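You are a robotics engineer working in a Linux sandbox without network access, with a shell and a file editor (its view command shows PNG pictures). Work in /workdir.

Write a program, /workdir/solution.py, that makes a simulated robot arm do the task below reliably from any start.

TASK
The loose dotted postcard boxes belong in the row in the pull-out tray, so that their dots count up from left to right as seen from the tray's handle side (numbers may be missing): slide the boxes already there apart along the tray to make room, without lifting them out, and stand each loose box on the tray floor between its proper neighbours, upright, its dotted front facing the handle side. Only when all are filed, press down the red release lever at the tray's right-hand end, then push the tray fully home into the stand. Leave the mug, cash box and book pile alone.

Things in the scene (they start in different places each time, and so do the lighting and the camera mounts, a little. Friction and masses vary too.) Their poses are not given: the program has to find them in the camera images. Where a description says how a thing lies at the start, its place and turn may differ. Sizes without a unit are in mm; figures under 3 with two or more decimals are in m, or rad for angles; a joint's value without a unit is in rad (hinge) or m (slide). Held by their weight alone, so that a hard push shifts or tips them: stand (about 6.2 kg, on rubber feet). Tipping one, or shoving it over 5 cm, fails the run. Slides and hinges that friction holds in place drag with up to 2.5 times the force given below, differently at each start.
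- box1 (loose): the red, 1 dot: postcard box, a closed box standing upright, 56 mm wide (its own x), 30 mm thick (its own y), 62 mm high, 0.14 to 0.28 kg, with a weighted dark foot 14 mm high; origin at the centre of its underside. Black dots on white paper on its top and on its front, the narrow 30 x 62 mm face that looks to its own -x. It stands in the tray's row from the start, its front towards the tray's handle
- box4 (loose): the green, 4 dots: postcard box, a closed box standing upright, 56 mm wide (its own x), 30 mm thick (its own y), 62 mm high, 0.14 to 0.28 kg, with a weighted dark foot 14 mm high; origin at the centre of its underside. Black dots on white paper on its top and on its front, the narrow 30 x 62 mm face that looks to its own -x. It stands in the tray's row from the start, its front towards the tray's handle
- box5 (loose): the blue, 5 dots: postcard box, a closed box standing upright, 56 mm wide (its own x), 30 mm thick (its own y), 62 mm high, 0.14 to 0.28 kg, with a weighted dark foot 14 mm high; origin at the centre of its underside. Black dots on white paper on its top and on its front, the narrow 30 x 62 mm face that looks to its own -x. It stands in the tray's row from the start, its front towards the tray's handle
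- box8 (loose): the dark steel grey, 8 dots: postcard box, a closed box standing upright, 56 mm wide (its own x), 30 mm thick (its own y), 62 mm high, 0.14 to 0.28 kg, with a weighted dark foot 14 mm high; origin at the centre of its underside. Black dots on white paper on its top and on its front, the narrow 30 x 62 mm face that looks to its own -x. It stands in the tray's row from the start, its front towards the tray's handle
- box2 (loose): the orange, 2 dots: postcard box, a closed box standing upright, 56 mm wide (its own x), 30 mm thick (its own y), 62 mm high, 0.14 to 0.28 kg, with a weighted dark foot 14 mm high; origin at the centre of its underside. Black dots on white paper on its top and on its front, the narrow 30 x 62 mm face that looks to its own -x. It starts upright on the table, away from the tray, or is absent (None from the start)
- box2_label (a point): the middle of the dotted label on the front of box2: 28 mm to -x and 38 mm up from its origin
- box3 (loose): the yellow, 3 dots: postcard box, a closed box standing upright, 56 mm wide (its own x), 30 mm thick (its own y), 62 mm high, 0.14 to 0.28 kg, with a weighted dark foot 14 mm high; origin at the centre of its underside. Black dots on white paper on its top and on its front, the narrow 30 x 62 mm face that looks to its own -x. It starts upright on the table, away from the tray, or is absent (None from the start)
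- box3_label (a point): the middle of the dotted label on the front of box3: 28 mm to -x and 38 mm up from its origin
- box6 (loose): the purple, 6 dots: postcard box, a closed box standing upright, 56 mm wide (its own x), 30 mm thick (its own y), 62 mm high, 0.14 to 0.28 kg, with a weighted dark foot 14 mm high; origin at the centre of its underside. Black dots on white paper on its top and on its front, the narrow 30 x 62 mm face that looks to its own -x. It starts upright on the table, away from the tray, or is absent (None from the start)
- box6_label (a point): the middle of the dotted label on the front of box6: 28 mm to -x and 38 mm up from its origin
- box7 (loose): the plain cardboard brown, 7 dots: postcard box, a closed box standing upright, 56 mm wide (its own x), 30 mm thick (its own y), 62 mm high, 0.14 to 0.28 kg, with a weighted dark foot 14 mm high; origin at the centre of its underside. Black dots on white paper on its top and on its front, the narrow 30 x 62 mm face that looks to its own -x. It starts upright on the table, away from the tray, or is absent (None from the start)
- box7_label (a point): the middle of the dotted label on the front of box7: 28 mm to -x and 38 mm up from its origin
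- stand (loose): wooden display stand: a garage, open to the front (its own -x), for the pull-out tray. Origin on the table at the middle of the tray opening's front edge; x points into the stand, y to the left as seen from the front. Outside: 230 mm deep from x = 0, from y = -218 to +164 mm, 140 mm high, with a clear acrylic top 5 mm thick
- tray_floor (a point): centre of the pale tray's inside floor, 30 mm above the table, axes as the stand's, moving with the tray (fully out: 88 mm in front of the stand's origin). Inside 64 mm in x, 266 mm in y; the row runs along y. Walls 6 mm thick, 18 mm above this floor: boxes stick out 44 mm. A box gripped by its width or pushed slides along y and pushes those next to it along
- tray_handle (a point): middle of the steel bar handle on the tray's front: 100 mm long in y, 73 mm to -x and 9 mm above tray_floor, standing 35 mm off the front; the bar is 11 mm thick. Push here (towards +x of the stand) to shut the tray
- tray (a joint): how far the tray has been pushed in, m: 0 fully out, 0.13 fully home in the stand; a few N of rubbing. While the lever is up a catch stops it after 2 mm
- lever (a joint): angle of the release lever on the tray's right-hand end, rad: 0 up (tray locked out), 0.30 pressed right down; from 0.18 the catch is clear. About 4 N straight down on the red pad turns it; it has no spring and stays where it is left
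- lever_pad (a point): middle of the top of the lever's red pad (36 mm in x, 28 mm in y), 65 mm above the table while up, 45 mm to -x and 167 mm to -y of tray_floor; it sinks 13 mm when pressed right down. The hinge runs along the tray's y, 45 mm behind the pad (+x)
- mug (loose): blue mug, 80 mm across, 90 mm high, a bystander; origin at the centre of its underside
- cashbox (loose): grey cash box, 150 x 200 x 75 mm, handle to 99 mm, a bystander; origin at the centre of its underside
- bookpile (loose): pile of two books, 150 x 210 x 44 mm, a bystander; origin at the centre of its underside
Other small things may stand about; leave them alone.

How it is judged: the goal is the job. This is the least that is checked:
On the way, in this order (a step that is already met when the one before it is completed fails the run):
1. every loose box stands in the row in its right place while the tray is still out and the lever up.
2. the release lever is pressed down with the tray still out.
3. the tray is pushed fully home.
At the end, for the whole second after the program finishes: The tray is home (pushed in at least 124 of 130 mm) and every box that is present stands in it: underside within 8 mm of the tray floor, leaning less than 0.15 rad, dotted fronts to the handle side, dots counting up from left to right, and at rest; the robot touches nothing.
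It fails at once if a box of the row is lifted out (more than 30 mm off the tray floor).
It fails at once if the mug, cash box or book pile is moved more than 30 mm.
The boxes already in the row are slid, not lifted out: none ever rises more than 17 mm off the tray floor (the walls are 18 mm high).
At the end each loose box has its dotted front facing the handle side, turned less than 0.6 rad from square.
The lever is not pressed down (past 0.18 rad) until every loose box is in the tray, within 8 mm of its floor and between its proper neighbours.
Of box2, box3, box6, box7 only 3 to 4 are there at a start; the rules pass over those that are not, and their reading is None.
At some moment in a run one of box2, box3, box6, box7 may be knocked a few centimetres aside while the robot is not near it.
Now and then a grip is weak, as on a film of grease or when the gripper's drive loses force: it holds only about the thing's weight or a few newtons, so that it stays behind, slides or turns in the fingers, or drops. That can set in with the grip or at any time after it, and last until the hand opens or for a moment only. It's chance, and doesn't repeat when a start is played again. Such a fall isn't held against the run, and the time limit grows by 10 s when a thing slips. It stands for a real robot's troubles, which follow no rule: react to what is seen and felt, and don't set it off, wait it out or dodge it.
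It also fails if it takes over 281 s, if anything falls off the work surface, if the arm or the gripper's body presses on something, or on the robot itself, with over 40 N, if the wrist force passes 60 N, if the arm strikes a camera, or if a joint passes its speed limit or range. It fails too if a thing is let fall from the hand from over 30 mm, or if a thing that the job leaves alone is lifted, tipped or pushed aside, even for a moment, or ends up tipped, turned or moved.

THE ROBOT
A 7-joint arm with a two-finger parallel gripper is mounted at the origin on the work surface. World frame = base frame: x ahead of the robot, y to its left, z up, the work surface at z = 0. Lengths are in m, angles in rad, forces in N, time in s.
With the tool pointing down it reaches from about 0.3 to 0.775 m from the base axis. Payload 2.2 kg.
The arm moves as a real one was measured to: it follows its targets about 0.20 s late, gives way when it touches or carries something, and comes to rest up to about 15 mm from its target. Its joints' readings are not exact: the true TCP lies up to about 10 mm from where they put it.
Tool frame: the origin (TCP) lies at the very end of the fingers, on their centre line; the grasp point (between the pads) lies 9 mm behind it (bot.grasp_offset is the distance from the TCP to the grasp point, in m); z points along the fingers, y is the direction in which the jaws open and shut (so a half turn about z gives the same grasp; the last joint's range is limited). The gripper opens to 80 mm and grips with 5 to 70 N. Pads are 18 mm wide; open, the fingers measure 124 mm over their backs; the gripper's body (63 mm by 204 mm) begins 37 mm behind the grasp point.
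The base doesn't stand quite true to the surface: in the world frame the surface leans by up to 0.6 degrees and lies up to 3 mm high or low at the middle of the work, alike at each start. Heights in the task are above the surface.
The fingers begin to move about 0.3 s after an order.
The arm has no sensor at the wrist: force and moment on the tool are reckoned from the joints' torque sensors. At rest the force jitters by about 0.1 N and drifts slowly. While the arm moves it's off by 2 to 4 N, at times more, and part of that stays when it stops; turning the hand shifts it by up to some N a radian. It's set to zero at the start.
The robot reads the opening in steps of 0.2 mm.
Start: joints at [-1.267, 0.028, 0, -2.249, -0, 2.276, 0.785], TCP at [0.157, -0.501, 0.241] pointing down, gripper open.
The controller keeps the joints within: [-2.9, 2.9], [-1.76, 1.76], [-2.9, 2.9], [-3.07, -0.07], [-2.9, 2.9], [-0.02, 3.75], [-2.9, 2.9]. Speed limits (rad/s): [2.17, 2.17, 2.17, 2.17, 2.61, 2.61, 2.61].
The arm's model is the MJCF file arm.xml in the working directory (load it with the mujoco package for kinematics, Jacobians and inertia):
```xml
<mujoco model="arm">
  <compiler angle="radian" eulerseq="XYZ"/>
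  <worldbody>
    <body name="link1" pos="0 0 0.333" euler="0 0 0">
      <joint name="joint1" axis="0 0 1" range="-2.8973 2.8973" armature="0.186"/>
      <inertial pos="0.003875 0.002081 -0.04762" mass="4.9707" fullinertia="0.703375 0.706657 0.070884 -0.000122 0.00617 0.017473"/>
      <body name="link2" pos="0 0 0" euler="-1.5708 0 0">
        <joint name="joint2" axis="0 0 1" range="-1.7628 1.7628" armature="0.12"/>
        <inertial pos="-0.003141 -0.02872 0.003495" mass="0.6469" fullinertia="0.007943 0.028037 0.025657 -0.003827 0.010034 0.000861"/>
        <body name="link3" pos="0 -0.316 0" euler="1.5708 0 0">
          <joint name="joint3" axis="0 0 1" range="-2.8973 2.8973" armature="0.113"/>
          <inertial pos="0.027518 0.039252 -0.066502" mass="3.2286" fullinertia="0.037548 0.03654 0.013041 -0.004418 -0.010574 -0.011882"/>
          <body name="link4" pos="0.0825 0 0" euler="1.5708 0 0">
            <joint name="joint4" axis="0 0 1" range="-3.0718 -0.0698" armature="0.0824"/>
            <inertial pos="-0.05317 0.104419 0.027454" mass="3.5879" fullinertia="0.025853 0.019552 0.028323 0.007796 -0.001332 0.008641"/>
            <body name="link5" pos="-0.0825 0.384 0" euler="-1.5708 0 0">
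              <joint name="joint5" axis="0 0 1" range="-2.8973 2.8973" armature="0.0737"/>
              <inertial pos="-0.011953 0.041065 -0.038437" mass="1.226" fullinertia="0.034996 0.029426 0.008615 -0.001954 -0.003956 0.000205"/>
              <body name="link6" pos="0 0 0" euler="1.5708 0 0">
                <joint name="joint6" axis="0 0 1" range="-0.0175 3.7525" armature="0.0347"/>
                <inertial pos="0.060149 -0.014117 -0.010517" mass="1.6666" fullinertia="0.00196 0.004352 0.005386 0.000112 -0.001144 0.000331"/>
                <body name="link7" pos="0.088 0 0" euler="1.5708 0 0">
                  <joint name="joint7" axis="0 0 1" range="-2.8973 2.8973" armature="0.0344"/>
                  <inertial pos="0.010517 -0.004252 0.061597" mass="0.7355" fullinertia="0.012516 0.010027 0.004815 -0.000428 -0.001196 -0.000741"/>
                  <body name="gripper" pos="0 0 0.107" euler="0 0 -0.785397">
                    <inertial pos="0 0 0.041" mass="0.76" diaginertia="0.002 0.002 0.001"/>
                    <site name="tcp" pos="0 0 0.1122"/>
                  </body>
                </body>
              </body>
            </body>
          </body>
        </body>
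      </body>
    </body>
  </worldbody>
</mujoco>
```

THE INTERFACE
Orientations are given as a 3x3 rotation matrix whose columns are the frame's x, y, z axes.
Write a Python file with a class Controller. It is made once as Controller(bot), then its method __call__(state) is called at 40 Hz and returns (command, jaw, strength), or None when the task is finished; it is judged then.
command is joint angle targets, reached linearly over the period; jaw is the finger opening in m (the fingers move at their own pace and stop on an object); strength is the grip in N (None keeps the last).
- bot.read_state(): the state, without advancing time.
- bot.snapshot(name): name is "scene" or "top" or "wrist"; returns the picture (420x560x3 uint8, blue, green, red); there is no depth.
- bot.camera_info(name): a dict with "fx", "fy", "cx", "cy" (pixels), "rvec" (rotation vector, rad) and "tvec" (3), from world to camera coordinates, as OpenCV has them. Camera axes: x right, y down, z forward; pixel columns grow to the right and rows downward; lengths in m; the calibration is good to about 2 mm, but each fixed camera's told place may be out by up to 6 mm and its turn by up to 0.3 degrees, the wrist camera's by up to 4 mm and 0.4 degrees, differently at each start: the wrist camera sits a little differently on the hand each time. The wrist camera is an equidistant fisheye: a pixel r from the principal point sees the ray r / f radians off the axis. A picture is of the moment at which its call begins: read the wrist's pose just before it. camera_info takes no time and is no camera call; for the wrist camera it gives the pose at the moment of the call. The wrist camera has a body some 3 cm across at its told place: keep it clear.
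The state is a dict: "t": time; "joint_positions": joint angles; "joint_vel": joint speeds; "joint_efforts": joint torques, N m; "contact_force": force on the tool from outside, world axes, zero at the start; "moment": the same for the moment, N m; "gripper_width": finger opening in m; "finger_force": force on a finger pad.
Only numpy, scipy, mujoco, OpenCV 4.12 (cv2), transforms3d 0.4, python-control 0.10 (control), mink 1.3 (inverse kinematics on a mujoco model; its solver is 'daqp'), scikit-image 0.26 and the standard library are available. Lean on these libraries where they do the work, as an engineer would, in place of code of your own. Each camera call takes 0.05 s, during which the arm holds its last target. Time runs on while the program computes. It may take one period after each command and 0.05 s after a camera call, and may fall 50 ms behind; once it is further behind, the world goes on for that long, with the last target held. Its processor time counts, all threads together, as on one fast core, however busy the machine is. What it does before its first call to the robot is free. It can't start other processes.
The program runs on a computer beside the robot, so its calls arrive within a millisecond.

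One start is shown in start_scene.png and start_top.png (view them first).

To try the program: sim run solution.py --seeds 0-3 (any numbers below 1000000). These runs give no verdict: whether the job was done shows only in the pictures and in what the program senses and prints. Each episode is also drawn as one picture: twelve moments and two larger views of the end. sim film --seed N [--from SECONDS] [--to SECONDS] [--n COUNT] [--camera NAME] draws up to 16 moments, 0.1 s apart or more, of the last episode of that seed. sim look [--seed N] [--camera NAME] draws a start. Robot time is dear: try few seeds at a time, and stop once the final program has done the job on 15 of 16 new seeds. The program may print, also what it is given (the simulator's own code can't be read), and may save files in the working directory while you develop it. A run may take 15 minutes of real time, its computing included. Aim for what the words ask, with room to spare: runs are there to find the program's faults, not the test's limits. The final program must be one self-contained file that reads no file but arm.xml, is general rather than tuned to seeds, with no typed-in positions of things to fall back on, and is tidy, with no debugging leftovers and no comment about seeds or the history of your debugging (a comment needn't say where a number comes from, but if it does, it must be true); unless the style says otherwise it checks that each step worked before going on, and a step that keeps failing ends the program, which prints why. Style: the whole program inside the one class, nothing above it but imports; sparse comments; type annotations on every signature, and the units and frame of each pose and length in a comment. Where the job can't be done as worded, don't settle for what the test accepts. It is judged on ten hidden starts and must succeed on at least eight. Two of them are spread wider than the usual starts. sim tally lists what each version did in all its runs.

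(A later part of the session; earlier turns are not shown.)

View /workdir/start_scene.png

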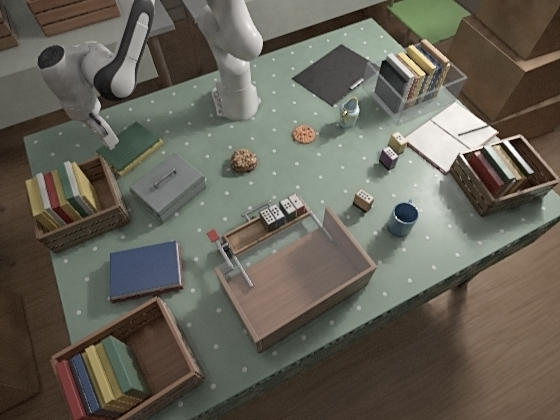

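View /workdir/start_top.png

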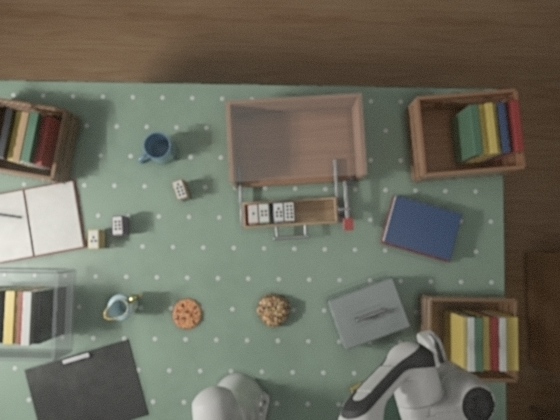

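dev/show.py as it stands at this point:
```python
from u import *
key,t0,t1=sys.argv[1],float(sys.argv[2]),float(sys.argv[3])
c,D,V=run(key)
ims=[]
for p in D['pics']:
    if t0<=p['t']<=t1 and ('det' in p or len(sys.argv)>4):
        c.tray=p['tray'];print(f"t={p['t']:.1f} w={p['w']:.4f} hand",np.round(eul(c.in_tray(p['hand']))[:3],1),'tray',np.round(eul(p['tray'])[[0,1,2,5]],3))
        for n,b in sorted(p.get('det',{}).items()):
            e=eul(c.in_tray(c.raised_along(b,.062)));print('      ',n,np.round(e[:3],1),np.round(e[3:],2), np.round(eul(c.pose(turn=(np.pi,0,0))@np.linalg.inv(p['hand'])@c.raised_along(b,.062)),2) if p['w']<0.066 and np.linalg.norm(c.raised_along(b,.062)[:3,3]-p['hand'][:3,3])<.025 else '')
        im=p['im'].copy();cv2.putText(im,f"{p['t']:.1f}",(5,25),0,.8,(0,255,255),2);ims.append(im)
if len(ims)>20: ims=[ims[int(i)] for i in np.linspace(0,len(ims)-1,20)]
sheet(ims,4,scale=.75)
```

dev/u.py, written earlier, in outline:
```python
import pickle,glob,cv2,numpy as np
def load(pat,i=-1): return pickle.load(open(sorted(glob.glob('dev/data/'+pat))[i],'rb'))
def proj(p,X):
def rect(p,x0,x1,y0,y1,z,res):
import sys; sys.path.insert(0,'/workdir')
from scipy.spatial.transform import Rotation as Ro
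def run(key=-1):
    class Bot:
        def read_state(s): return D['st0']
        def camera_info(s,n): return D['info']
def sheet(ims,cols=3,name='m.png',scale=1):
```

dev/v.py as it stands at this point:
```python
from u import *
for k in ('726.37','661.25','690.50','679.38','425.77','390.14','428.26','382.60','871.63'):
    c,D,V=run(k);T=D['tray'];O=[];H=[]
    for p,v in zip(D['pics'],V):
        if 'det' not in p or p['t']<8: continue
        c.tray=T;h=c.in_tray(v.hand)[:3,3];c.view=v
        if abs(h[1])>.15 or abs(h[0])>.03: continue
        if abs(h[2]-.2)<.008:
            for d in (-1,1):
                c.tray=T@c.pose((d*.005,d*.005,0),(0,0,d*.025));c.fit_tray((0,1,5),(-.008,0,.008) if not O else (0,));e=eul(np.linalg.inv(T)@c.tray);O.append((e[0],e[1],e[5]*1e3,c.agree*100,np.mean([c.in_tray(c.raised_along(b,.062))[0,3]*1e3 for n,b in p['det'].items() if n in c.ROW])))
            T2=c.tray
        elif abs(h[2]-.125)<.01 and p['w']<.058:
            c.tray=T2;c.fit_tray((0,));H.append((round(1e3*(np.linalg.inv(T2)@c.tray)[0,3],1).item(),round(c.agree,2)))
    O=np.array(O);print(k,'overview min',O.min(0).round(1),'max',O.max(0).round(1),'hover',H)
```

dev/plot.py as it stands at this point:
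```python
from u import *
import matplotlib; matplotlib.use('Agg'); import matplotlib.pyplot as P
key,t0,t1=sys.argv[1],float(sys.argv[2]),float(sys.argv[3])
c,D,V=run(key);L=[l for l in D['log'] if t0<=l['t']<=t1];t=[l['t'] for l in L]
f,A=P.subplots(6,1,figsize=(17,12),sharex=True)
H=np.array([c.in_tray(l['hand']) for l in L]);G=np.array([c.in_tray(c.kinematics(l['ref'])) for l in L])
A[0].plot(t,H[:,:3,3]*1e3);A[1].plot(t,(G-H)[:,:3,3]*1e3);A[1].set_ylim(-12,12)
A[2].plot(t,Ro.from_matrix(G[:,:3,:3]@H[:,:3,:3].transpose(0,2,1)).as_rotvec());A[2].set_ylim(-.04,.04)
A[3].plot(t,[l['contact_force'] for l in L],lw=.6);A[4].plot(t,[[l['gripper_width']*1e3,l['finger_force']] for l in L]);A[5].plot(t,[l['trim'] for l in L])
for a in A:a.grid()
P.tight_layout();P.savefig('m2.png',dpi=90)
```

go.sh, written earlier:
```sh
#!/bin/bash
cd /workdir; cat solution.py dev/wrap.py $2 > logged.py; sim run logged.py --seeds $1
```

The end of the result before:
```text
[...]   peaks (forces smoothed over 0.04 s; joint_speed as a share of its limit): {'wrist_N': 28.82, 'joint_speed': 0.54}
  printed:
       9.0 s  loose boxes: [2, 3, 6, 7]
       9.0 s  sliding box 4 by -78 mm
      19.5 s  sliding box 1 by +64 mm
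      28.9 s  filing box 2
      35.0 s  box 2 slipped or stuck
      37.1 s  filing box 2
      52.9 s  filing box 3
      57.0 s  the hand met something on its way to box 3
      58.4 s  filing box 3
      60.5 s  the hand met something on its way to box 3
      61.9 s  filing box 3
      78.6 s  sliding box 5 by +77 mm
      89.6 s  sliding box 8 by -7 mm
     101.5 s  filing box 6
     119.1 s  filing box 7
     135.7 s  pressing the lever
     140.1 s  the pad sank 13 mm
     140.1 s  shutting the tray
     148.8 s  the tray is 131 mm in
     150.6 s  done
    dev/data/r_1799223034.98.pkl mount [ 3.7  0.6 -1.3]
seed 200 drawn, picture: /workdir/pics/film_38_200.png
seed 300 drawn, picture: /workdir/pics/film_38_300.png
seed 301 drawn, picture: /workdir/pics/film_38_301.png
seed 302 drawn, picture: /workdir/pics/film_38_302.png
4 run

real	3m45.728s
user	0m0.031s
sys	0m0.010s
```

```bash
cd /workdir; python dev/show.py 832.13 0 12; cp m.png m3.png; cat > dev/v.py <<'E'
from u import *
c,D,V=run('832.13')
for v in V: print(c.red_pads(v),c.redness(v.image).max())
E
python dev/v.py; python dev/show.py 034.98 52 68; python dev/plot.py 034.98 53 68
```

View /workdir/m3.png

View /workdir/m.png

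View /workdir/m2.png

```text
t=1.9 w=0.0800 hand [ 448.5 -217.2  298.5] tray [0. 0. 0. 0.]
       1 [518.2 -78.6  86.1] [ 0.    0.   -0.07] 
       4 [ 515.7 -111.    90.7] [ 0.    0.   -0.07] 
       5 [ 513.4 -144.2   88.9] [ 0.    0.   -0.07] 
       8 [ 511.  -175.8   94.2] [ 0.    0.   -0.07] 
t=3.2 w=0.0800 hand [498.   -0.4 298.9] tray [0. 0. 0. 0.]
       1 [519.1 -80.3  91.4] [ 0.    0.   -0.08] 
       2 [505.3 249.8  52.3] [ 0.    0.   -0.39] 
       4 [ 517.  -110.4   94.1] [ 0.    0.   -0.08] 
       5 [ 514.3 -146.1   90.8] [ 0.    0.   -0.08] 
       6 [634.3 332.9  52.7] [0.  0.  0.5] 
       7 [388.3 382.3  53.5] [ 0.    0.   -0.24] 
       8 [ 512.4 -174.9   95.1] [ 0.    0.   -0.08] 
t=4.6 w=0.0800 hand [448.8 216.3 299. ] tray [0. 0. 0. 0.]
       2 [507.4 247.9  58.8] [ 0.   0.  -0.4] 
       6 [634.9 330.3  61.9] [0.   0.   0.49] 
       7 [388.  386.3  51.9] [ 0.    0.   -0.23] 
t=5.8 w=0.0800 hand [329.1 373.9 298.9] tray [0. 0. 0. 0.]
       2 [508.4 248.5  61.8] [ 0.   0.  -0.4] 
       6 [635.3 331.2  65.2] [0.   0.   0.48] 
       7 [390.9 384.5  57.5] [ 0.    0.   -0.23] 
t=7.9 w=0.0800 hand [459.4 386.2 299.8] tray [0. 0. 0. 0.]
       2 [506.3 247.3  60.1] [ 0.    0.   -0.41] 
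       6 [633.8 329.6  62.6] [0.   0.   0.48] 
       7 [387.5 382.9  54.1] [ 0.    0.   -0.24] 
t=9.1 w=0.0800 hand [562.5 205.7 298.6] tray [0. 0. 0. 0.]
       2 [504.5 247.4  55.1] [ 0.   0.  -0.4] 
       6 [632.8 329.7  59.1] [0.   0.   0.49] 
       7 [382.5 386.8  46.4] [ 0.    0.   -0.23] 
t=10.6 w=0.0800 hand [596.2 -59.2 298.8] tray [0. 0. 0. 0.]
       1 [515.7 -80.2  86.3] [ 0.    0.   -0.08] 
       2 [503.6 249.2  50.3] [ 0.    0.   -0.39] 
       4 [ 514.9 -110.7   90.6] [ 0.    0.   -0.07] 
       5 [ 511.3 -145.4   88.4] [ 0.    0.   -0.08] 
       8 [ 510.  -175.5   91.5] [ 0.    0.   -0.08] 
[] 0.27981701
[] 0.24367629
[array([0.0013, 0.0621])] 0.3213362
[] 0.23047692
[] 0.23242687
[array([0.1419, 0.7295])] 0.34766594
[] 0.33044446
t=52.6 w=0.0779 hand [ -4.5  39.1 200.9] tray [ 555.738 -134.395   33.199    0.015]
       1 [  3.4 118.3  57.5] [ 0.  0. -0.] 
       2 [ 4.2 87.3 59.1] [-0.    0.   -0.02] 
       4 [  4.6 -46.2  63.3] [-0.  0. -0.] 
       5 [  0.5 -80.5  60.9] [-0.    0.    0.05] 
       8 [   0.8 -109.1   63.4] [-0.    0.    0.05] 
t=55.6 w=0.0779 hand [ 57.2 491.3  78.3] tray [ 556.825 -134.296   33.286    0.014]
       3 [ 54.1 491.7  27.9] [ 0.    0.   -0.48] 
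t=58.4 w=0.0779 hand [ 56.4 491.9  72.3] tray [ 556.825 -134.296   33.286    0.014]
       3 [ 54.  492.   28.4] [ 0.    0.   -0.48] 
t=59.0 w=0.0779 hand [ 53.7 490.3  79.7] tray [ 556.825 -134.296   33.286    0.014]
       3 [ 54.3 492.   28.3] [ 0.    0.   -0.48] 
t=61.8 w=0.0779 hand [ 56.  492.1  68.6] tray [ 556.825 -134.296   33.286    0.014]
       3 [ 53.9 492.1  28.5] [ 0.    0.   -0.48] 
t=62.5 w=0.0779 hand [ 53.4 490.6  80.1] tray [ 556.825 -134.296   33.286    0.014]
       3 [ 54.3 491.9  28.2] [ 0.    0.   -0.48] 
t=67.3 w=0.0558 hand [ 53.9 489.8 123.8] tray [ 556.825 -134.296   33.286    0.014]
```

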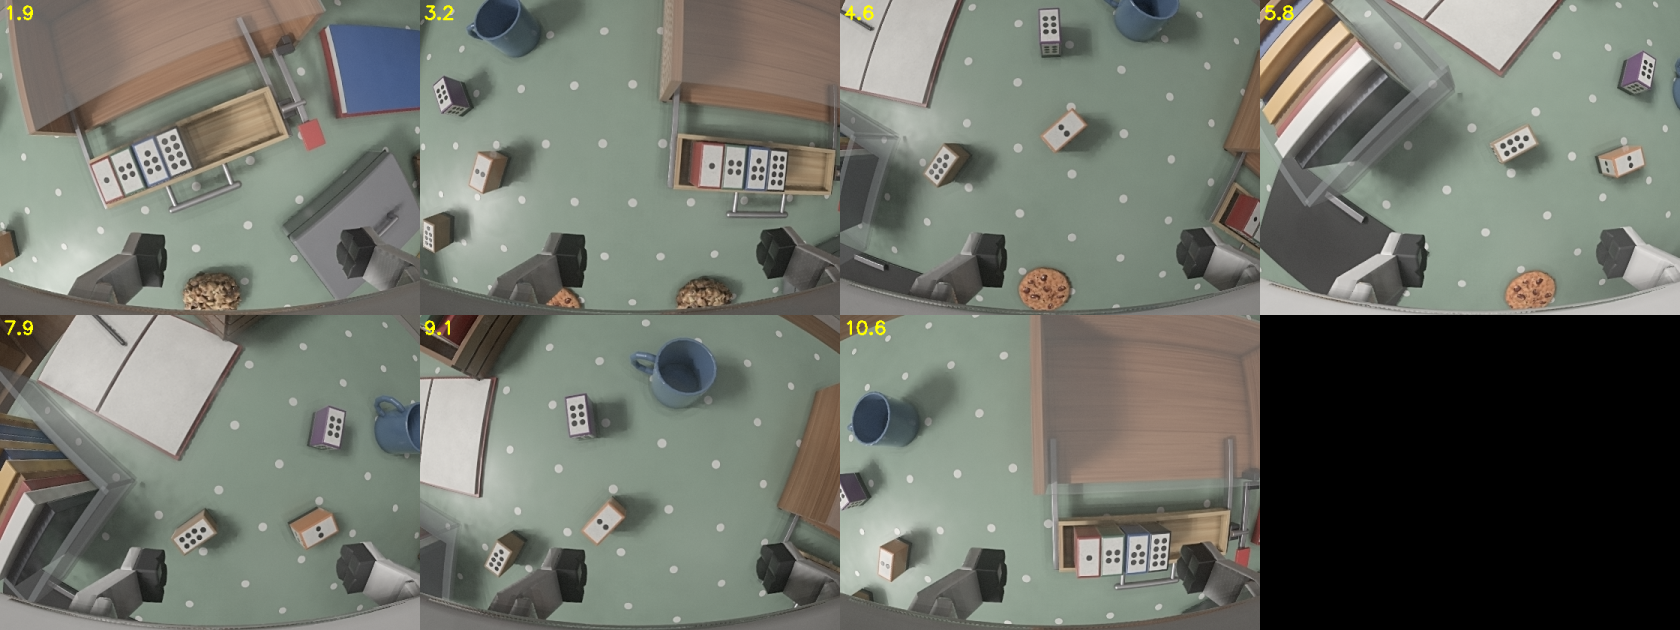

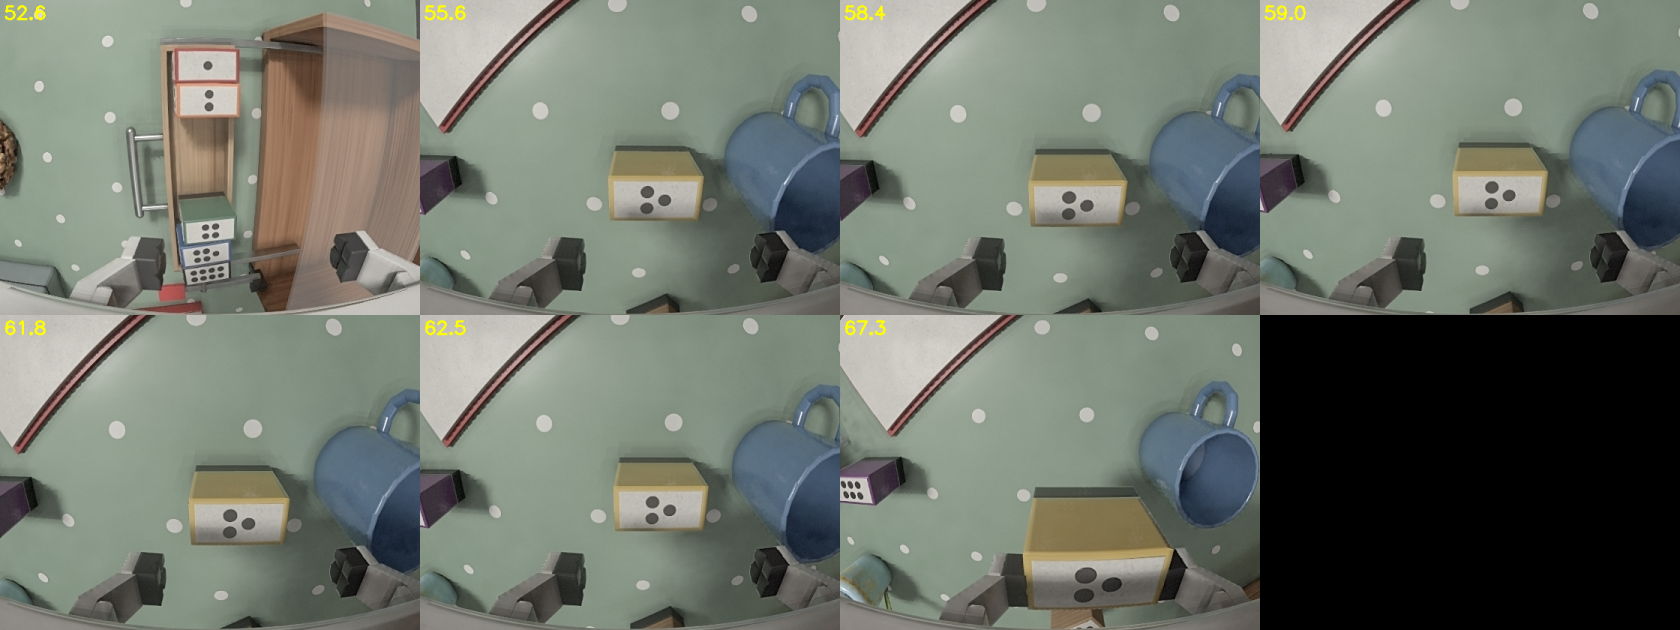

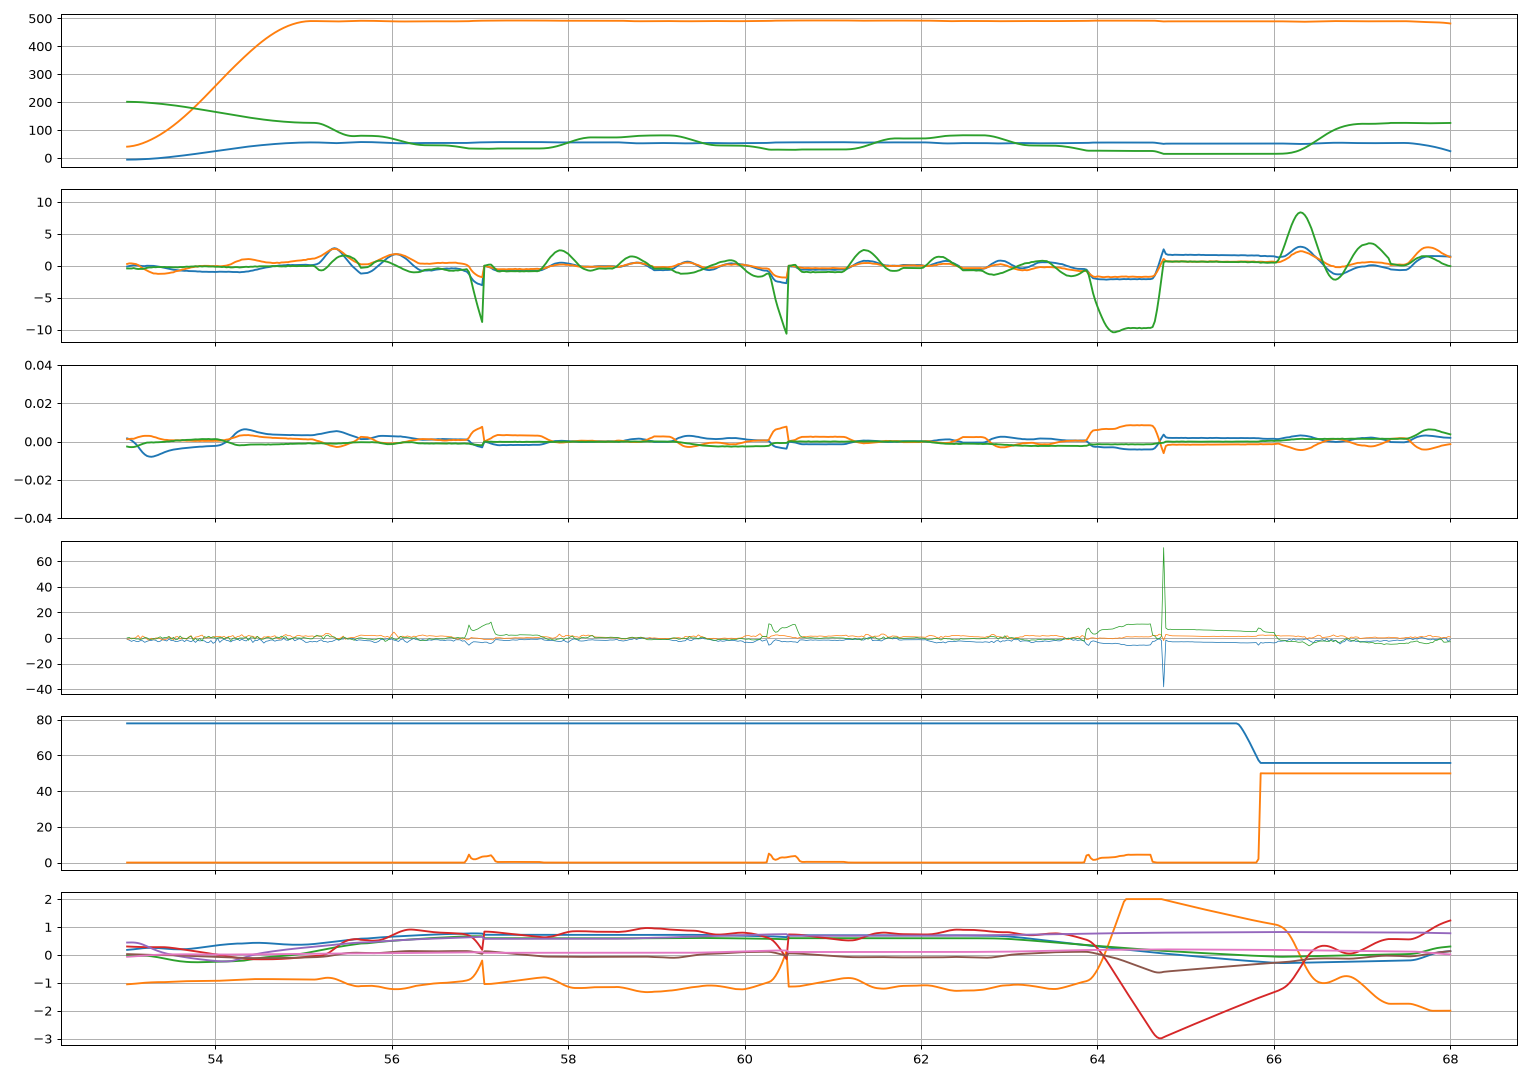

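```bash
cd /workdir && sed -n 1,560p solution.py
```

```bash
cd /workdir && sed -n 560,1100p solution.py
```

```bash
cd /workdir && ls -la . dev dev/data pics | head -150; cat go.sh dev/wrap.py dev/u.py dev/ed.py dev/check.py dev/show.py
```

```text
import itertools
import operator
from collections import deque
from collections.abc import Callable, Generator, Sequence
from typing import Any, NamedTuple

import cv2
import mink
import mujoco
import numpy as np
from scipy.interpolate import BPoly
from scipy.ndimage import map_coordinates
from scipy.optimize import least_squares
from scipy.spatial.transform import Rotation


class Controller:
    """Files the loose boxes in the tray's row, presses the lever and shuts the tray.

    Every length is in m and every angle in rad unless a comment says otherwise. Poses are 4x4 matrices,
    in the world frame unless a comment or in_tray() names another. The tray frame is tray_floor with the
    tray out; the box and tool frames are the task's. The steps are generators that yield once a period.
    """

    class Failure(Exception):
        """A step that cannot be completed."""

    class View(NamedTuple):
        image: np.ndarray  # wrist picture, BGR
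        hand: np.ndarray  # tool pose when it was taken, world frame

    class Grip(NamedTuple):
        hand: np.ndarray  # tool pose, world frame
        opening: float  # m
        room: float  # m to spare around the hand

    DT = 0.025  # s
    BLOOM = 0.3  # pixels by which bright areas spread in a picture

    ROW = (1, 4, 5, 8)
    LOOSE = (2, 3, 6, 7)
    HUES = {2: 20, 3: 50, 6: 295, 7: 28}  # degrees

    # Lengths in m, box frame.
    BOX = np.array([0.056, 0.030, 0.062])
    LABEL = np.array([0.0507, 0.0253])
    CORNERS = LABEL / 2 * np.array([(1, 1), (-1, 1), (-1, -1), (1, -1)])
    DOT_PITCH = np.array([0.0107, 0.01115])
    DOT_RADIUS = 0.0041
    FOOT = 0.014

    # Lengths in m, tray frame.
    INSIDE = np.array([0.032, 0.133])  # half sizes
    WALL, RIM, TABLE = 0.006, 0.018, -0.030
    PAD = np.array([-0.045, -0.167, 0.035])
    HANDLE = np.array([-0.073, 0.0, 0.009])
    STAND = np.array([[0.088, -0.218, -0.030], [0.318, 0.164, 0.110]])  # opposite corners
    STROKE = 0.130
    LANE = -0.14  # x of the carrying route, in front of the handle

    DEPTH = 0.014  # m, fingertips below the top of a gripped box
    TRAVEL = 0.158  # m, TCP height between tasks, world frame
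    STRETCH = 0.719  # m, shoulder to wrist with the elbow straight
    LEAN = 0.2  # rad; upright, the gripper's body would meet the stand's top

    # Model of the arm's servo: stiffness and damping at the joints and the flange, joint friction (SI units).
    JOINT_K = np.array([40.0, 30.0, 50.0, 25.0, 35.0, 25.0, 10.0])
    JOINT_D = np.array([4.5, 7.0, 6.0, 6.0, 3.5, 2.3, 1.2])
    FLANGE_K = np.repeat([400.0, 15.0], 3)
    FLANGE_D = np.repeat([37.0, 2.0], 3)
    FRICTION = np.array([0.7, 1.0, 0.58, 1.6, 0.6, 0.6, 0.37])
    LAG = 4  # periods

    def __init__(self, bot: Any) -> None:
        self.bot = bot
        self.model = mujoco.MjModel.from_xml_path("arm.xml")
        self.data = mujoco.MjData(self.model)
        self.state = bot.read_state()
        joints = np.array(self.state["joint_positions"])
        self.ik = mink.Configuration(self.model, joints)
        self.reach_task = mink.FrameTask("tcp", "site", position_cost=1.0, orientation_cost=0.3)
        self.posture_task = mink.PostureTask(self.model, cost=[0, 0, 0.02, 0, 0.02, 0, 0], gain=0.03)
        self.posture_task.set_target(np.zeros(7))
        self.tasks = [self.reach_task, self.posture_task]
        self.limits = [mink.ConfigurationLimit(self.model, min_distance_from_limits=0.08)]
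        self.hand = self.kinematics(joints)  # measured tool pose, world frame
        self.goal = self.hand.copy()  # wanted tool pose, world frame
        self.planned = deque([joints] * (self.LAG + 1), maxlen=self.LAG + 1)
        self.trim = np.zeros(7)  # N m
        self.force = np.zeros(3)  # N, smoothed, world axes
        self.jaw, self.strength, self.load = 0.08, 40.0, 0.0  # m, N, N

        info = bot.camera_info("wrist")
        self.focal = np.array([info["fx"], info["fy"]])
        self.centre = np.array([info["cx"], info["cy"]])
        world_in_camera = self.pose(info["tvec"], info["rvec"])
        self.mount = np.linalg.inv(world_in_camera @ self.hand)  # camera pose, tool frame
        # Points on a box's top, m from its middle, box axes.
        self.grid = np.mgrid[-0.027:0.027:55j, -0.014:0.014:29j].reshape(2, -1).T
        self.patterns = np.array([self.pattern(n) for n in range(1, 9)])
        self.hull = self.gripper_hull()

        self.tray = np.eye(4)  # pose of the tray frame, world frame
        self.boxes: dict[int, np.ndarray] = {}  # last seen poses, world frame
        self.layout: dict[int, float] = {}  # y of the boxes at the last inspection, m, tray frame
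        self.held = np.eye(4)  # pose of the gripped box, tool frame
        self.facing: set[int] = set()  # boxes whose front has been told from their back
        self.bare_table: list[tuple[np.ndarray, np.ndarray]] = []  # camera pose (world frame), mask of empty table
        self.view = self.View(np.empty(0), self.hand)  # the last look
        self.job = self.run()

    def __call__(self, state: dict[str, Any]) -> tuple[np.ndarray, float, float] | None:
        self.state = state
        self.hand = self.kinematics(state["joint_positions"])
        self.force += 0.3 * (state["contact_force"] - self.force)
        try:
            next(self.job)
        except StopIteration:
            self.say("done")
            return None
        except self.Failure as reason:
            self.say(f"giving up: {reason}")
            return None
        return self.servo(), self.jaw, self.strength

    def say(self, text: str) -> None:
        print(f"{self.state['t']:6.1f} s  {text}")

    # ---- Geometry

    @staticmethod
    def pose(position: Sequence[float] = (0, 0, 0), turn: Sequence[float] = (0, 0, 0)) -> np.ndarray:
        """Pose from a position (m) and a rotation vector (rad), both in the parent frame."""
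        result = np.eye(4)
        result[:3, :3] = cv2.Rodrigues(np.array(turn, float))[0]
        result[:3, 3] = position
        return result

    @staticmethod
    def apply(pose: np.ndarray, points: np.ndarray) -> np.ndarray:
        return points @ pose[:3, :3].T + pose[:3, 3]

    @staticmethod
    def yaw(pose: np.ndarray) -> float:
        return float(np.arctan2(pose[1, 0], pose[0, 0]))

    def down(self, position: Sequence[float], yaw: float, lean: float = 0.0) -> np.ndarray:
        """Tool pose in a level frame: pointing down, x axis at yaw, leaning back towards the frame's -x."""
        return self.pose(position, (0, -lean, 0)) @ self.pose(turn=(0, 0, yaw)) @ self.pose(turn=(np.pi, 0, 0))

    def raised(self, pose: np.ndarray, height: float) -> np.ndarray:
        """A pose shifted by height (m) along the world's z."""
        return self.pose((0, 0, height)) @ pose

    def raised_along(self, pose: np.ndarray, height: float) -> np.ndarray:
        """A pose shifted by height (m) along its own z."""
        return pose @ self.pose((0, 0, height))

    def levelled(self, pose: np.ndarray) -> np.ndarray:
        return self.pose(pose[:3, 3], (0, 0, self.yaw(pose)))

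    def at_height(self, pose: np.ndarray, z: float) -> np.ndarray:
        """A pose brought to height z (m, world frame)."""
        return self.raised(pose, z - pose[2, 3])

    def in_tray(self, pose: np.ndarray) -> np.ndarray:
        """A world pose expressed in the tray frame."""
        return np.linalg.inv(self.tray) @ pose

    def wrist_turn(self, hand: np.ndarray) -> float:
        """Roughly the last joint's angle (rad) at a downward tool pose."""
        heading = np.arctan2(hand[0, 1], -hand[1, 1])
        turn = np.arctan2(hand[1, 3], hand[0, 3]) + np.pi / 4 - heading
        return float((turn + np.pi) % (2 * np.pi) - np.pi)

    @staticmethod
    def stretch(hand: np.ndarray) -> float:
        """Roughly the distance (m) from shoulder to wrist at a tool pose."""
        above = hand[:3, 3] - 0.219 * hand[:3, 2] - (0, 0, 0.333)
        outward = np.cross((above[1], -above[0], 0), hand[:3, 2])
        return float(np.linalg.norm(above - 0.088 * outward / np.linalg.norm(outward)))

    def within_reach(self, hand: np.ndarray) -> np.ndarray:
        """A tool pose, shifted radially if it would fold or straighten the elbow too far."""
        for _ in range(3):
            stretch = self.stretch(hand)
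            shift = np.clip(stretch, 0.25, self.STRETCH - 0.008) - stretch
            hand = self.pose((*(shift * hand[:2, 3] / np.linalg.norm(hand[:2, 3])), 0)) @ hand
        return hand

    def gripper_hull(self) -> np.ndarray:
        """Points on the gripper's body and camera, m, tool frame."""
        grid = np.stack(np.meshgrid(np.linspace(-0.032, 0.032, 9), np.linspace(-0.104, 0.104, 27),
                                    np.linspace(-0.110, -0.046, 9)), -1).reshape(-1, 3)
        skin = (np.abs(grid[:, 0]) > 0.031) | (np.abs(grid[:, 1]) > 0.103) | (grid[:, 2] > -0.047)
        camera = self.mount[:3, 3] + np.array(list(itertools.product((-0.016, 0.016), repeat=3)))
        return np.vstack([grid[skin], camera])

    def clearance(self, hand: np.ndarray, opening: float, skip: int) -> float:
        """Least distance (m) from the gripper at a tool pose to the stand, tray, table and all boxes but one."""
        tips = np.array(list(itertools.product((-0.009, 0, 0.009), (opening / 2, opening / 2 + 0.015), (0, -0.016))))
        points = self.apply(hand, np.vstack([self.hull, tips, tips * (1, -1, 1)]))
        outer = self.INSIDE + self.WALL
        blocks = [(self.tray, *self.STAND),
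                  (self.tray, np.array([self.HANDLE[0] - 0.006, -0.055, self.TABLE]), np.array([0, 0.055, 0.015])),
                  (self.tray, np.r_[-outer, self.TABLE], np.r_[outer, self.RIM])]
        blocks += [(box, self.BOX * (-0.5, -0.5, 0), self.BOX * (0.5, 0.5, 1))
                   for n, box in self.boxes.items() if n != skip]
        least = points[:, 2].min()
        for frame, low, high in blocks:
            local = self.apply(np.linalg.inv(frame), points)
            outside = np.maximum(low - local, local - high)
            distance = np.linalg.norm(np.maximum(outside, 0), axis=1) + np.minimum(outside.max(axis=1), 0)
            least = min(least, distance.min())
        return float(least)

    # ---- Motion

    def kinematics(self, joints: np.ndarray) -> np.ndarray:
        """Tool pose, world frame."""
        self.data.qpos[:] = joints
        mujoco.mj_fwdPosition(self.model, self.data)
        hand = np.eye(4)
        hand[:3, :3], hand[:3, 3] = self.data.site("tcp").xmat.reshape(3, 3), self.data.site("tcp").xpos
        return hand

    def servo(self) -> np.ndarray:
        """Joint targets, offset so that the soft arm overcomes its friction and follows the goal pose."""
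        self.reach_task.set_target(mink.SE3.from_matrix(self.goal))
        for _ in range(2):
            step = mink.solve_ik(self.ik, self.tasks, self.DT, "daqp", 1e-6, limits=self.limits)
            self.ik.integrate_inplace(step, self.DT)
        before = self.planned[-1]
        wanted = before + np.clip(self.ik.q - before, -1.5 * self.DT, 1.5 * self.DT)
        speed = (wanted - before) / self.DT
        acceleration = np.clip((speed - (before - self.planned[-2]) / self.DT) / self.DT, -4, 4)
        self.planned.append(wanted)
        error = self.planned[0] - self.state["joint_positions"]

        jac, inertial = np.zeros((6, 7)), np.zeros(7)
        mujoco.mj_jacBody(self.model, self.data, jac[:3], jac[3:], self.model.body("gripper").id)
        mujoco.mj_mulM(self.model, self.data, inertial, acceleration)
        stiffness = np.diag(self.JOINT_K) + jac.T * self.FLANGE_K @ jac
        damping = np.diag(self.JOINT_D) + jac.T * self.FLANGE_D @ jac
        drift = stiffness @ (error - np.clip(error, -0.0004, 0.0004))
        self.trim = np.clip(self.trim + 2.5 * self.DT * drift, -2 * self.FRICTION, 2 * self.FRICTION)
        torque = (inertial + damping @ speed + jac[2] * self.load + self.trim
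                  + 0.85 * self.FRICTION * np.tanh(speed / 0.01 + error / 0.003))
        command = wanted + 0.5 * np.clip(error, -0.03, 0.03) + np.linalg.solve(stiffness, torque)
        return np.clip(command, self.model.jnt_range[:, 0] + 0.03, self.model.jnt_range[:, 1] - 0.03)

    def wait(self, seconds: float) -> Generator:
        for _ in range(round(seconds / self.DT)):
            yield

    def settle(self, tolerance: float = 0.001, seconds: float = 1.0) -> Generator:
        """Waits until the TCP rests within tolerance (m) of the goal, or time is up."""
        yield from self.wait(0.15)
        for _ in range(round(seconds / self.DT)):
            off = np.linalg.norm(self.goal[:3, 3] - self.hand[:3, 3])
            if off < tolerance and np.abs(self.state["joint_vel"]).max() < 0.02:
                return
            yield

    def relax(self, trim: np.ndarray) -> None:
        """Stops pressing: the goal becomes the present pose, with the trim (N m) from before the contact."""
        joints = np.array(self.state["joint_positions"])
        self.goal, self.trim = self.hand.copy(), trim
        self.ik.update(joints)
        self.planned.extend([joints] * (self.LAG + 1))

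    def move(self, target: np.ndarray, speed: float = 0.25, via: Sequence[np.ndarray] = (), limit: float = 20.0,
             stop: Callable[[], bool] | None = None) -> Generator[None, None, bool]:
        """Glides to a tool pose at a mean speed (m/s), bending towards the via points (m, world frame).

        Returns False if cut short by stop() or by a change of force over limit (N).
        """
        start, target, rest, trim = self.goal, self.within_reach(target), self.force.copy(), self.trim
        path = BPoly(np.array([start[:3, 3], *via, target[:3, 3]])[:, None], [0, 1])
        length = np.linalg.norm(np.diff(path(np.linspace(0, 1, 20)), axis=0), axis=1).sum()
        # The turn about the vertical goes the way that keeps the last joint within its range.
        spin = (self.wrist_turn(start) - self.wrist_turn(target)
                + np.arctan2(target[1, 3], target[0, 3]) - np.arctan2(start[1, 3], start[0, 3]))
        tip = Rotation.from_matrix((self.pose(turn=(0, 0, -spin)) @ target)[:3, :3] @ start[:3, :3].T).as_rotvec()
        bend = 2 * np.ptp([np.arccos(min(1.0, self.stretch(end) / self.STRETCH)) for end in (start, target)])
        steps = int((0.3 + max(length / speed, abs(spin) / 0.9, np.linalg.norm(tip) / 0.5, bend / 0.4)) / self.DT)
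        for i in range(1, steps + 1):
            share = (1 - np.cos(np.pi * i / steps)) / 2
            self.goal = self.pose(turn=(0, 0, share * spin)) @ self.pose(turn=share * tip) @ start
            self.goal[:3, 3] = path(share)
            self.goal = self.within_reach(self.goal)
            yield
            if np.linalg.norm(self.force - rest) > limit or (stop and stop()):
                self.relax(trim)
                return False
        return True

    def travel(self, target: np.ndarray) -> Generator:
        """Goes to a tool pose above the things on the table, rising first if need be."""
< truncated lines 300-322 >
... break
        self.relax(trim)
        return gone

    def set_jaw(self, opening: float) -> Generator:
        """Orders an opening (m) and waits until the fingers have stopped."""
        self.jaw = opening
        widths = deque(maxlen=4)
        yield from self.wait(0.45)
        for _ in range(60):
            widths.append(self.state["gripper_width"])
            if len(widths) == 4 and np.ptp(widths) < 0.0005:
                return
            yield

    # ---- Vision

    def snap(self) -> View:
        hand = self.kinematics(self.bot.read_state()["joint_positions"])
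        view = self.View(self.bot.snapshot("wrist"), hand)
        self.state = self.bot.read_state()
        self.hand = self.kinematics(self.state["joint_positions"])
        return view

    def project(self, points: np.ndarray) -> np.ndarray:
        """Fisheye pixels of points (m, camera frame)."""
        radial = np.hypot(points[..., 0], points[..., 1])[..., None] + 1e-12
        return self.centre + self.focal * points[..., :2] * np.arctan2(radial, points[..., 2:]) / radial

    def rays(self, pixels: np.ndarray) -> np.ndarray:
        """Sight lines through pixels, camera frame, scaled to z = 1."""
        flat = (pixels - self.centre) / self.focal
        off_axis = np.linalg.norm(flat, axis=-1, keepdims=True) + 1e-12
        return np.concatenate([flat * np.tan(off_axis) / off_axis, np.ones_like(off_axis)], -1)

    @staticmethod
    def sample(channel: np.ndarray, pixels: np.ndarray) -> np.ndarray:
        return map_coordinates(channel, [pixels[..., 1], pixels[..., 0]], order=1, cval=np.nan)

    @staticmethod
    def whiteness(image: np.ndarray) -> np.ndarray:
        blue, green, red = cv2.split(image.astype(np.float32))
        low, high = cv2.min(cv2.min(blue, green), red), cv2.max(cv2.max(blue, green), red)
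        return cv2.GaussianBlur(low - 0.7 * (high - low), (0, 0), 0.6)

    @staticmethod
    def redness(image: np.ndarray) -> np.ndarray:
        _, green, red = cv2.split(cv2.GaussianBlur(image.astype(np.float32), (0, 0), 0.8))
        return (red - green) / (red + green + 20)

    @staticmethod
    def edge(start: Sequence[float], end: Sequence[float], outward: Sequence[float], count: int) -> np.ndarray:
        """Rows of point (m), tangent and direction from bright to dark along a straight edge."""
        along = np.subtract(end, start) / np.linalg.norm(np.subtract(end, start))
        return np.hstack([np.linspace(start, end, count), np.tile(np.r_[along, outward], (count, 1))])

    def outline(self, centre: Sequence[float], half: Sequence[float], counts: tuple[int, int]) -> np.ndarray:
        """Edges of a bright level rectangle; centre and half sizes in m."""
        x, y = np.array([half[0], 0, 0]), np.array([0, half[1], 0])
        return np.vstack([self.edge(centre + side - 0.85 * along, centre + side + 0.85 * along,
                                    side / np.linalg.norm(side), count)
                          for side, along, count in ((x, y, counts[1]), (-x, y, counts[1]),
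                                                     (y, x, counts[0]), (-y, x, counts[0]))])

    def fit(self, channel: np.ndarray, pose: np.ndarray, edges: np.ndarray, free: Sequence[int],
            reaches: Sequence[float], contrast: float) -> tuple[np.ndarray, float]:
        """Shifts a pose (camera frame) along or about its free axes until its edges lie on the picture's.

        Reaches are in pixels. Also returns the share of the edge points in view that agree.
        """
        points, scale = edges[:, :3], np.repeat([0.001, 0.02], 3)[list(free)]

        def shifted(step: np.ndarray) -> np.ndarray:
            twist = np.zeros(6)
            twist[list(free)] = step * scale
            return pose @ self.pose(twist[:3], twist[3:])

        def misfit(step: np.ndarray) -> np.ndarray:
            return np.sum((self.project(self.apply(shifted(step), points[good])) - found[good]) * normal[good], 1)

        agree = 0.0
        for reach in reaches:
            pixels = self.project(self.apply(pose, points))
            along, out = (self.project(self.apply(pose, points + 1e-4 * edges[:, k:k + 3])) - pixels for k in (3, 6))
            normal = along[:, ::-1] * (1, -1) / np.linalg.norm(along, axis=1, keepdims=True)
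            normal *= np.sign(np.sum(normal * out, 1, keepdims=True))
            offsets = np.arange(-reach - 1, reach + 1.01, 0.5)
            profile = self.sample(channel, pixels[:, None] + offsets[:, None] * normal[:, None])
            in_view = np.isfinite(profile).all(axis=1)
            fall = np.nan_to_num(profile[:, :-2] - profile[:, 2:])
            best = fall[:, 1:-1].argmax(axis=1) + 1
            left, peak, right = (fall[np.arange(len(fall)), best + k] for k in (-1, 0, 1))
            fine = np.clip(0.5 * (right - left) / np.maximum(2 * peak - left - right, 1e-9), -1, 1)
            found = pixels + (offsets[best + 1] + 0.5 * fine - self.BLOOM)[:, None] * normal
            good = in_view & (peak > contrast)
            if good.sum() < 8:
                return pose, 0.0
            result = least_squares(misfit, np.zeros(len(free)), loss="cauchy", f_scale=0.15 * reach + 0.2,
                                   ftol=1e-3, max_nfev=10)
            pose, agree = shifted(result.x), np.exp(-result.fun ** 2).sum() / in_view.sum()
        return pose, float(agree)

    def calibrate(self, views: Sequence[View]) -> None:
        """Corrects the camera's place on the hand from where it sees the open finger pads."""
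        shade = -np.mean([np.log(cv2.GaussianBlur(v.image.min(axis=2) + 10.0, (0, 0), 0.6)) for v in views], axis=0)
        edges = []
        for side in (-1, 1):
            # Pad edges in m, tool frame: the tip, the far upper edge and the seam with the finger.
            y = side * (self.state["gripper_width"] / 2 + np.array([0.001, 0.003, 0.005, 0.008, 0.0092]))
            edges += [self.edge((0.009, y[1], -0.0029), (0.009, y[3], -0.0029), (0, 0, 1), 6),
                      self.edge((-0.008, y[0], -0.0173), (-0.008, y[2], -0.0173), (-1, 0, 0), 6),
                      self.edge((0.009, y[4], -0.005), (0.009, y[4], -0.015), (0, side, 0), 12)]
        edges = np.vstack(edges)
        told = np.linalg.inv(self.mount)
        shifts = np.array(list(itertools.product(np.linspace(-0.005, 0.005, 15), repeat=3)))
        points, across = edges[:, :3] + shifts[:, None], 0.0008 * edges[:, 6:]
        inner, outer = (self.sample(shade, self.project(self.apply(told, points + k * across))) for k in (-1, 1))
        shift = shifts[np.clip(np.nan_to_num(inner - outer), -0.4, 0.4).sum(axis=1).argmax()]
        seen, agree = self.fit(shade, told @ self.pose(shift), edges, (0, 1, 2), (3, 2), 0.04)
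        if agree > 0.6:
            self.mount = np.linalg.inv(seen)
        else:
            self.say("finger pads not made out; using the camera's told place")

    def dots(self, number: int) -> np.ndarray:
        """Dot centres, m from the middle of the top label: pairs, then any odd one towards the back."""
        rows = (number + 1) // 2
        return self.DOT_PITCH * [(k // 2 - (rows - 1) / 2, 0 if k == number - 1 and number % 2 else k % 2 - 0.5)
                                 for k in range(number)]

    def pattern(self, number: int) -> np.ndarray:
        """Brightness over the grid on a box's top: dark dots, white paper, a darker rim."""
        to_dot = np.linalg.norm(self.grid[:, None] - self.dots(number), axis=2).min(axis=1) - self.DOT_RADIUS
        to_rim = (self.LABEL / 2 - np.abs(self.grid)).min(axis=1)
        return np.tanh(to_dot / 0.001) + 0.7 * np.tanh(to_rim / 0.001)

    @staticmethod
    def likeness(values: np.ndarray, patterns: np.ndarray) -> np.ndarray:
        """Correlation of sampled brightness with each pattern."""
        if not values.std() > 2:
            return np.zeros(len(patterns))
        return np.corrcoef(values, patterns)[0, 1:]

    def fit_label(self, white: np.ndarray, number: int, box: np.ndarray, reaches: Sequence[float],
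                  free: Sequence[int] = range(6)) -> tuple[np.ndarray, float]:
        """Refines a box pose (camera frame) on the border and dots of its top label."""
        turn = np.arange(8) * np.pi / 4
        spokes = np.c_[np.cos(turn), np.sin(turn), 0 * turn]
        edges = [self.outline(np.zeros(3), self.LABEL / 2, (14, 10))]
        edges += [np.hstack([np.r_[dot, 0] + self.DOT_RADIUS * spokes, np.roll(spokes, 2, 0), -spokes])
                  for dot in self.dots(number)]
        label, agree = self.fit(white, self.raised_along(box, self.BOX[2]), np.vstack(edges), free, reaches, 3.0)
        return self.raised_along(label, -self.BOX[2]), agree

    def quadrilaterals(self, white: np.ndarray) -> Generator[np.ndarray, None, None]:
        """Corners (camera frame, z = 1) of bright four-sided patches with holes in them."""
        for level in np.geomspace(40, 235, 20):
            contours, tree = cv2.findContours((white > level).astype(np.uint8), cv2.RETR_CCOMP, cv2.CHAIN_APPROX_SIMPLE)
            for i in np.flatnonzero(tree[0, :, 2] >= 0) if contours else ():
                if not 250 < cv2.contourArea(contours[i]) < 25000:
                    continue
                flat = self.rays(contours[i][:, 0].astype(float))[:, :2].astype(np.float32)
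                hull = cv2.convexHull(flat)
                if len(hull) < 4 or cv2.contourArea(flat) < 0.75 * cv2.contourArea(hull):
                    continue
                corners = cv2.approxPolyN(hull * 1000, 4).reshape(-1, 2) / 1000
                if len(corners) == 4 and cv2.contourArea(hull) > 0.88 * cv2.contourArea(corners):
                    yield corners[::-1] if cv2.contourArea(corners, True) > 0 else corners

    def read_labels(self, white: np.ndarray) -> list[tuple[int, np.ndarray]]:
        """Number and corners (camera frame, z = 1) of each patch that looks like a top label."""
        grid = np.c_[self.grid, np.ones(len(self.grid))]
        readings = []
        for quadrilateral in self.quadrilaterals(white):
            for turn in range(4):
                corners = np.roll(quadrilateral, turn, 0)
                rays = grid @ cv2.getPerspectiveTransform(self.CORNERS.astype(np.float32), corners).T
                scores = self.likeness(self.sample(white, self.project(rays / rays[:, 2:])), self.patterns)
                readings.append((scores.max(), int(scores.argmax()) + 1, corners))
        labels = []
        for score, number, corners in sorted(readings, key=operator.itemgetter(0), reverse=True):
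            middle = corners.mean(axis=0).tolist()
            if score > 0.7 and all(cv2.pointPolygonTest(other, middle, False) < 0 for _, other in labels):
                labels.append((number, corners))
        return labels

    def first_guesses(self, corners: np.ndarray, camera: np.ndarray) -> list[np.ndarray]:
        """Label poses (camera frame) from its corners: the level one, then the two free solutions."""
        rays = np.c_[corners, np.ones(4)] @ camera[:3, :3].T
        offset, scale = np.polynomial.polynomial.polyfit(self.CORNERS @ (1, 1j), rays[:, :2] @ (1, 1j) / -rays[:, 2], 1)
        middle = camera[:3, 3] + np.array([offset.real, offset.imag, -1]) / abs(scale)
        level = self.pose(middle, (0, 0, np.angle(scale)))
        _, turns, places, _ = cv2.solvePnPGeneric(np.c_[self.CORNERS, np.zeros(4)], corners.astype(float), np.eye(3),
                                                  None, flags=cv2.SOLVEPNP_IPPE)
        free = [self.pose(tvec.ravel(), rvec.ravel()) for rvec, tvec in zip(turns, places)]
        return [np.linalg.inv(camera) @ level] + [label for label in free if np.isfinite(label).all()]

    def detect(self, view: View) -> dict[int, np.ndarray]:
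        """World poses, by number, of the standing boxes whose top label is in full view."""
        white, camera = self.whiteness(view.image), view.hand @ self.mount
        found, quality = {}, {}
        for number, corners in self.read_labels(white):
            for i, label in enumerate(self.first_guesses(corners, camera)):
                box, agree = self.fit_label(white, number, self.raised_along(label, -self.BOX[2]), (2, 1.5, 1.5),
                                            range(6) if i else (0, 1, 2, 5))
                # An upright box is preferred wherever it explains the picture about as well as a leaning one.
                merit = agree + (0 if i else 0.25 * np.linalg.norm(label[:3, 3]))
                box = camera @ box
                if agree > 0.72 and merit > quality.get(number, 0) and box[2, 2] > 0.75 and box[2, 3] > -0.02:
                    found[number], quality[number] = box, merit
        return {n: self.orient(n, box, white, camera) for n, box in found.items()}

    def detect_fallen(self, view: View, number: int) -> np.ndarray | None:
        """World pose of a box lying on a broad side, from its colour and dark foot; the front is not known."""
        camera, cell, table = view.hand @ self.mount, 0.0015, self.tray[2, 3] + self.TABLE
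        ground = np.stack(np.mgrid[-0.2:0.2:cell, -0.2:0.2:cell, 0:1], -1)[:, :, 0]
        ground += (*camera[:2, 3], table + self.BOX[1])  # m, world frame
        pixels = self.project(self.apply(np.linalg.inv(camera), ground)).astype(np.float32)
        plan = cv2.remap(view.image, pixels, None, cv2.INTER_LINEAR, borderValue=(128, 128, 128))
        hue, saturation, value = cv2.split(cv2.cvtColor(plan.astype(np.float32), cv2.COLOR_BGR2HSV))
        coloured = (np.abs(hue - self.HUES[number]) < 22) & (saturation > 0.2)
        dark = ~coloured & (value < 0.5 * np.median(value)) & ~self.cloth(plan)
        for n in set(self.boxes) - {number}:
            coloured &= np.linalg.norm(ground[..., :2] - self.boxes[n][:2, 3], axis=2) > 0.03
        offsets = np.stack(np.mgrid[-36:37, -36:37], -1) @ (cell, cell * 1j)
        best, found = 1.3, None
        for heading in np.arange(0, 2 * np.pi, 0.06):
            local = offsets * np.exp(-1j * heading)
            up, aside = local.real + self.BOX[2] / 2, np.abs(local.imag) - self.BOX[0] / 2  # m, box frame
            face = (aside < 0) & (self.FOOT < up) & (up < self.BOX[2])
            foot = (aside < 0) & (0 < up) & (up <= self.FOOT)
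            border = (aside < 0.008) & (0 < up) & (up < self.BOX[2] + 0.008) & ~face
            score = (cv2.filter2D(coloured.astype(np.float32), -1, face / face.sum() - border / border.sum())
                     + cv2.filter2D(dark.astype(np.float32), -1, 0.7 * foot / foot.sum()))
            if score.max() > best:
                best, middle = score.max(), ground.reshape(-1, 3)[score.argmax()] - (0, 0, self.BOX[1] / 2)
                side = np.sign(np.sin(heading - np.arctan2(middle[1], middle[0])))
                quarter = -side * np.pi / 2
                lying = self.pose(middle, (0, 0, heading + quarter)) @ self.pose(turn=(quarter, 0, 0))
```

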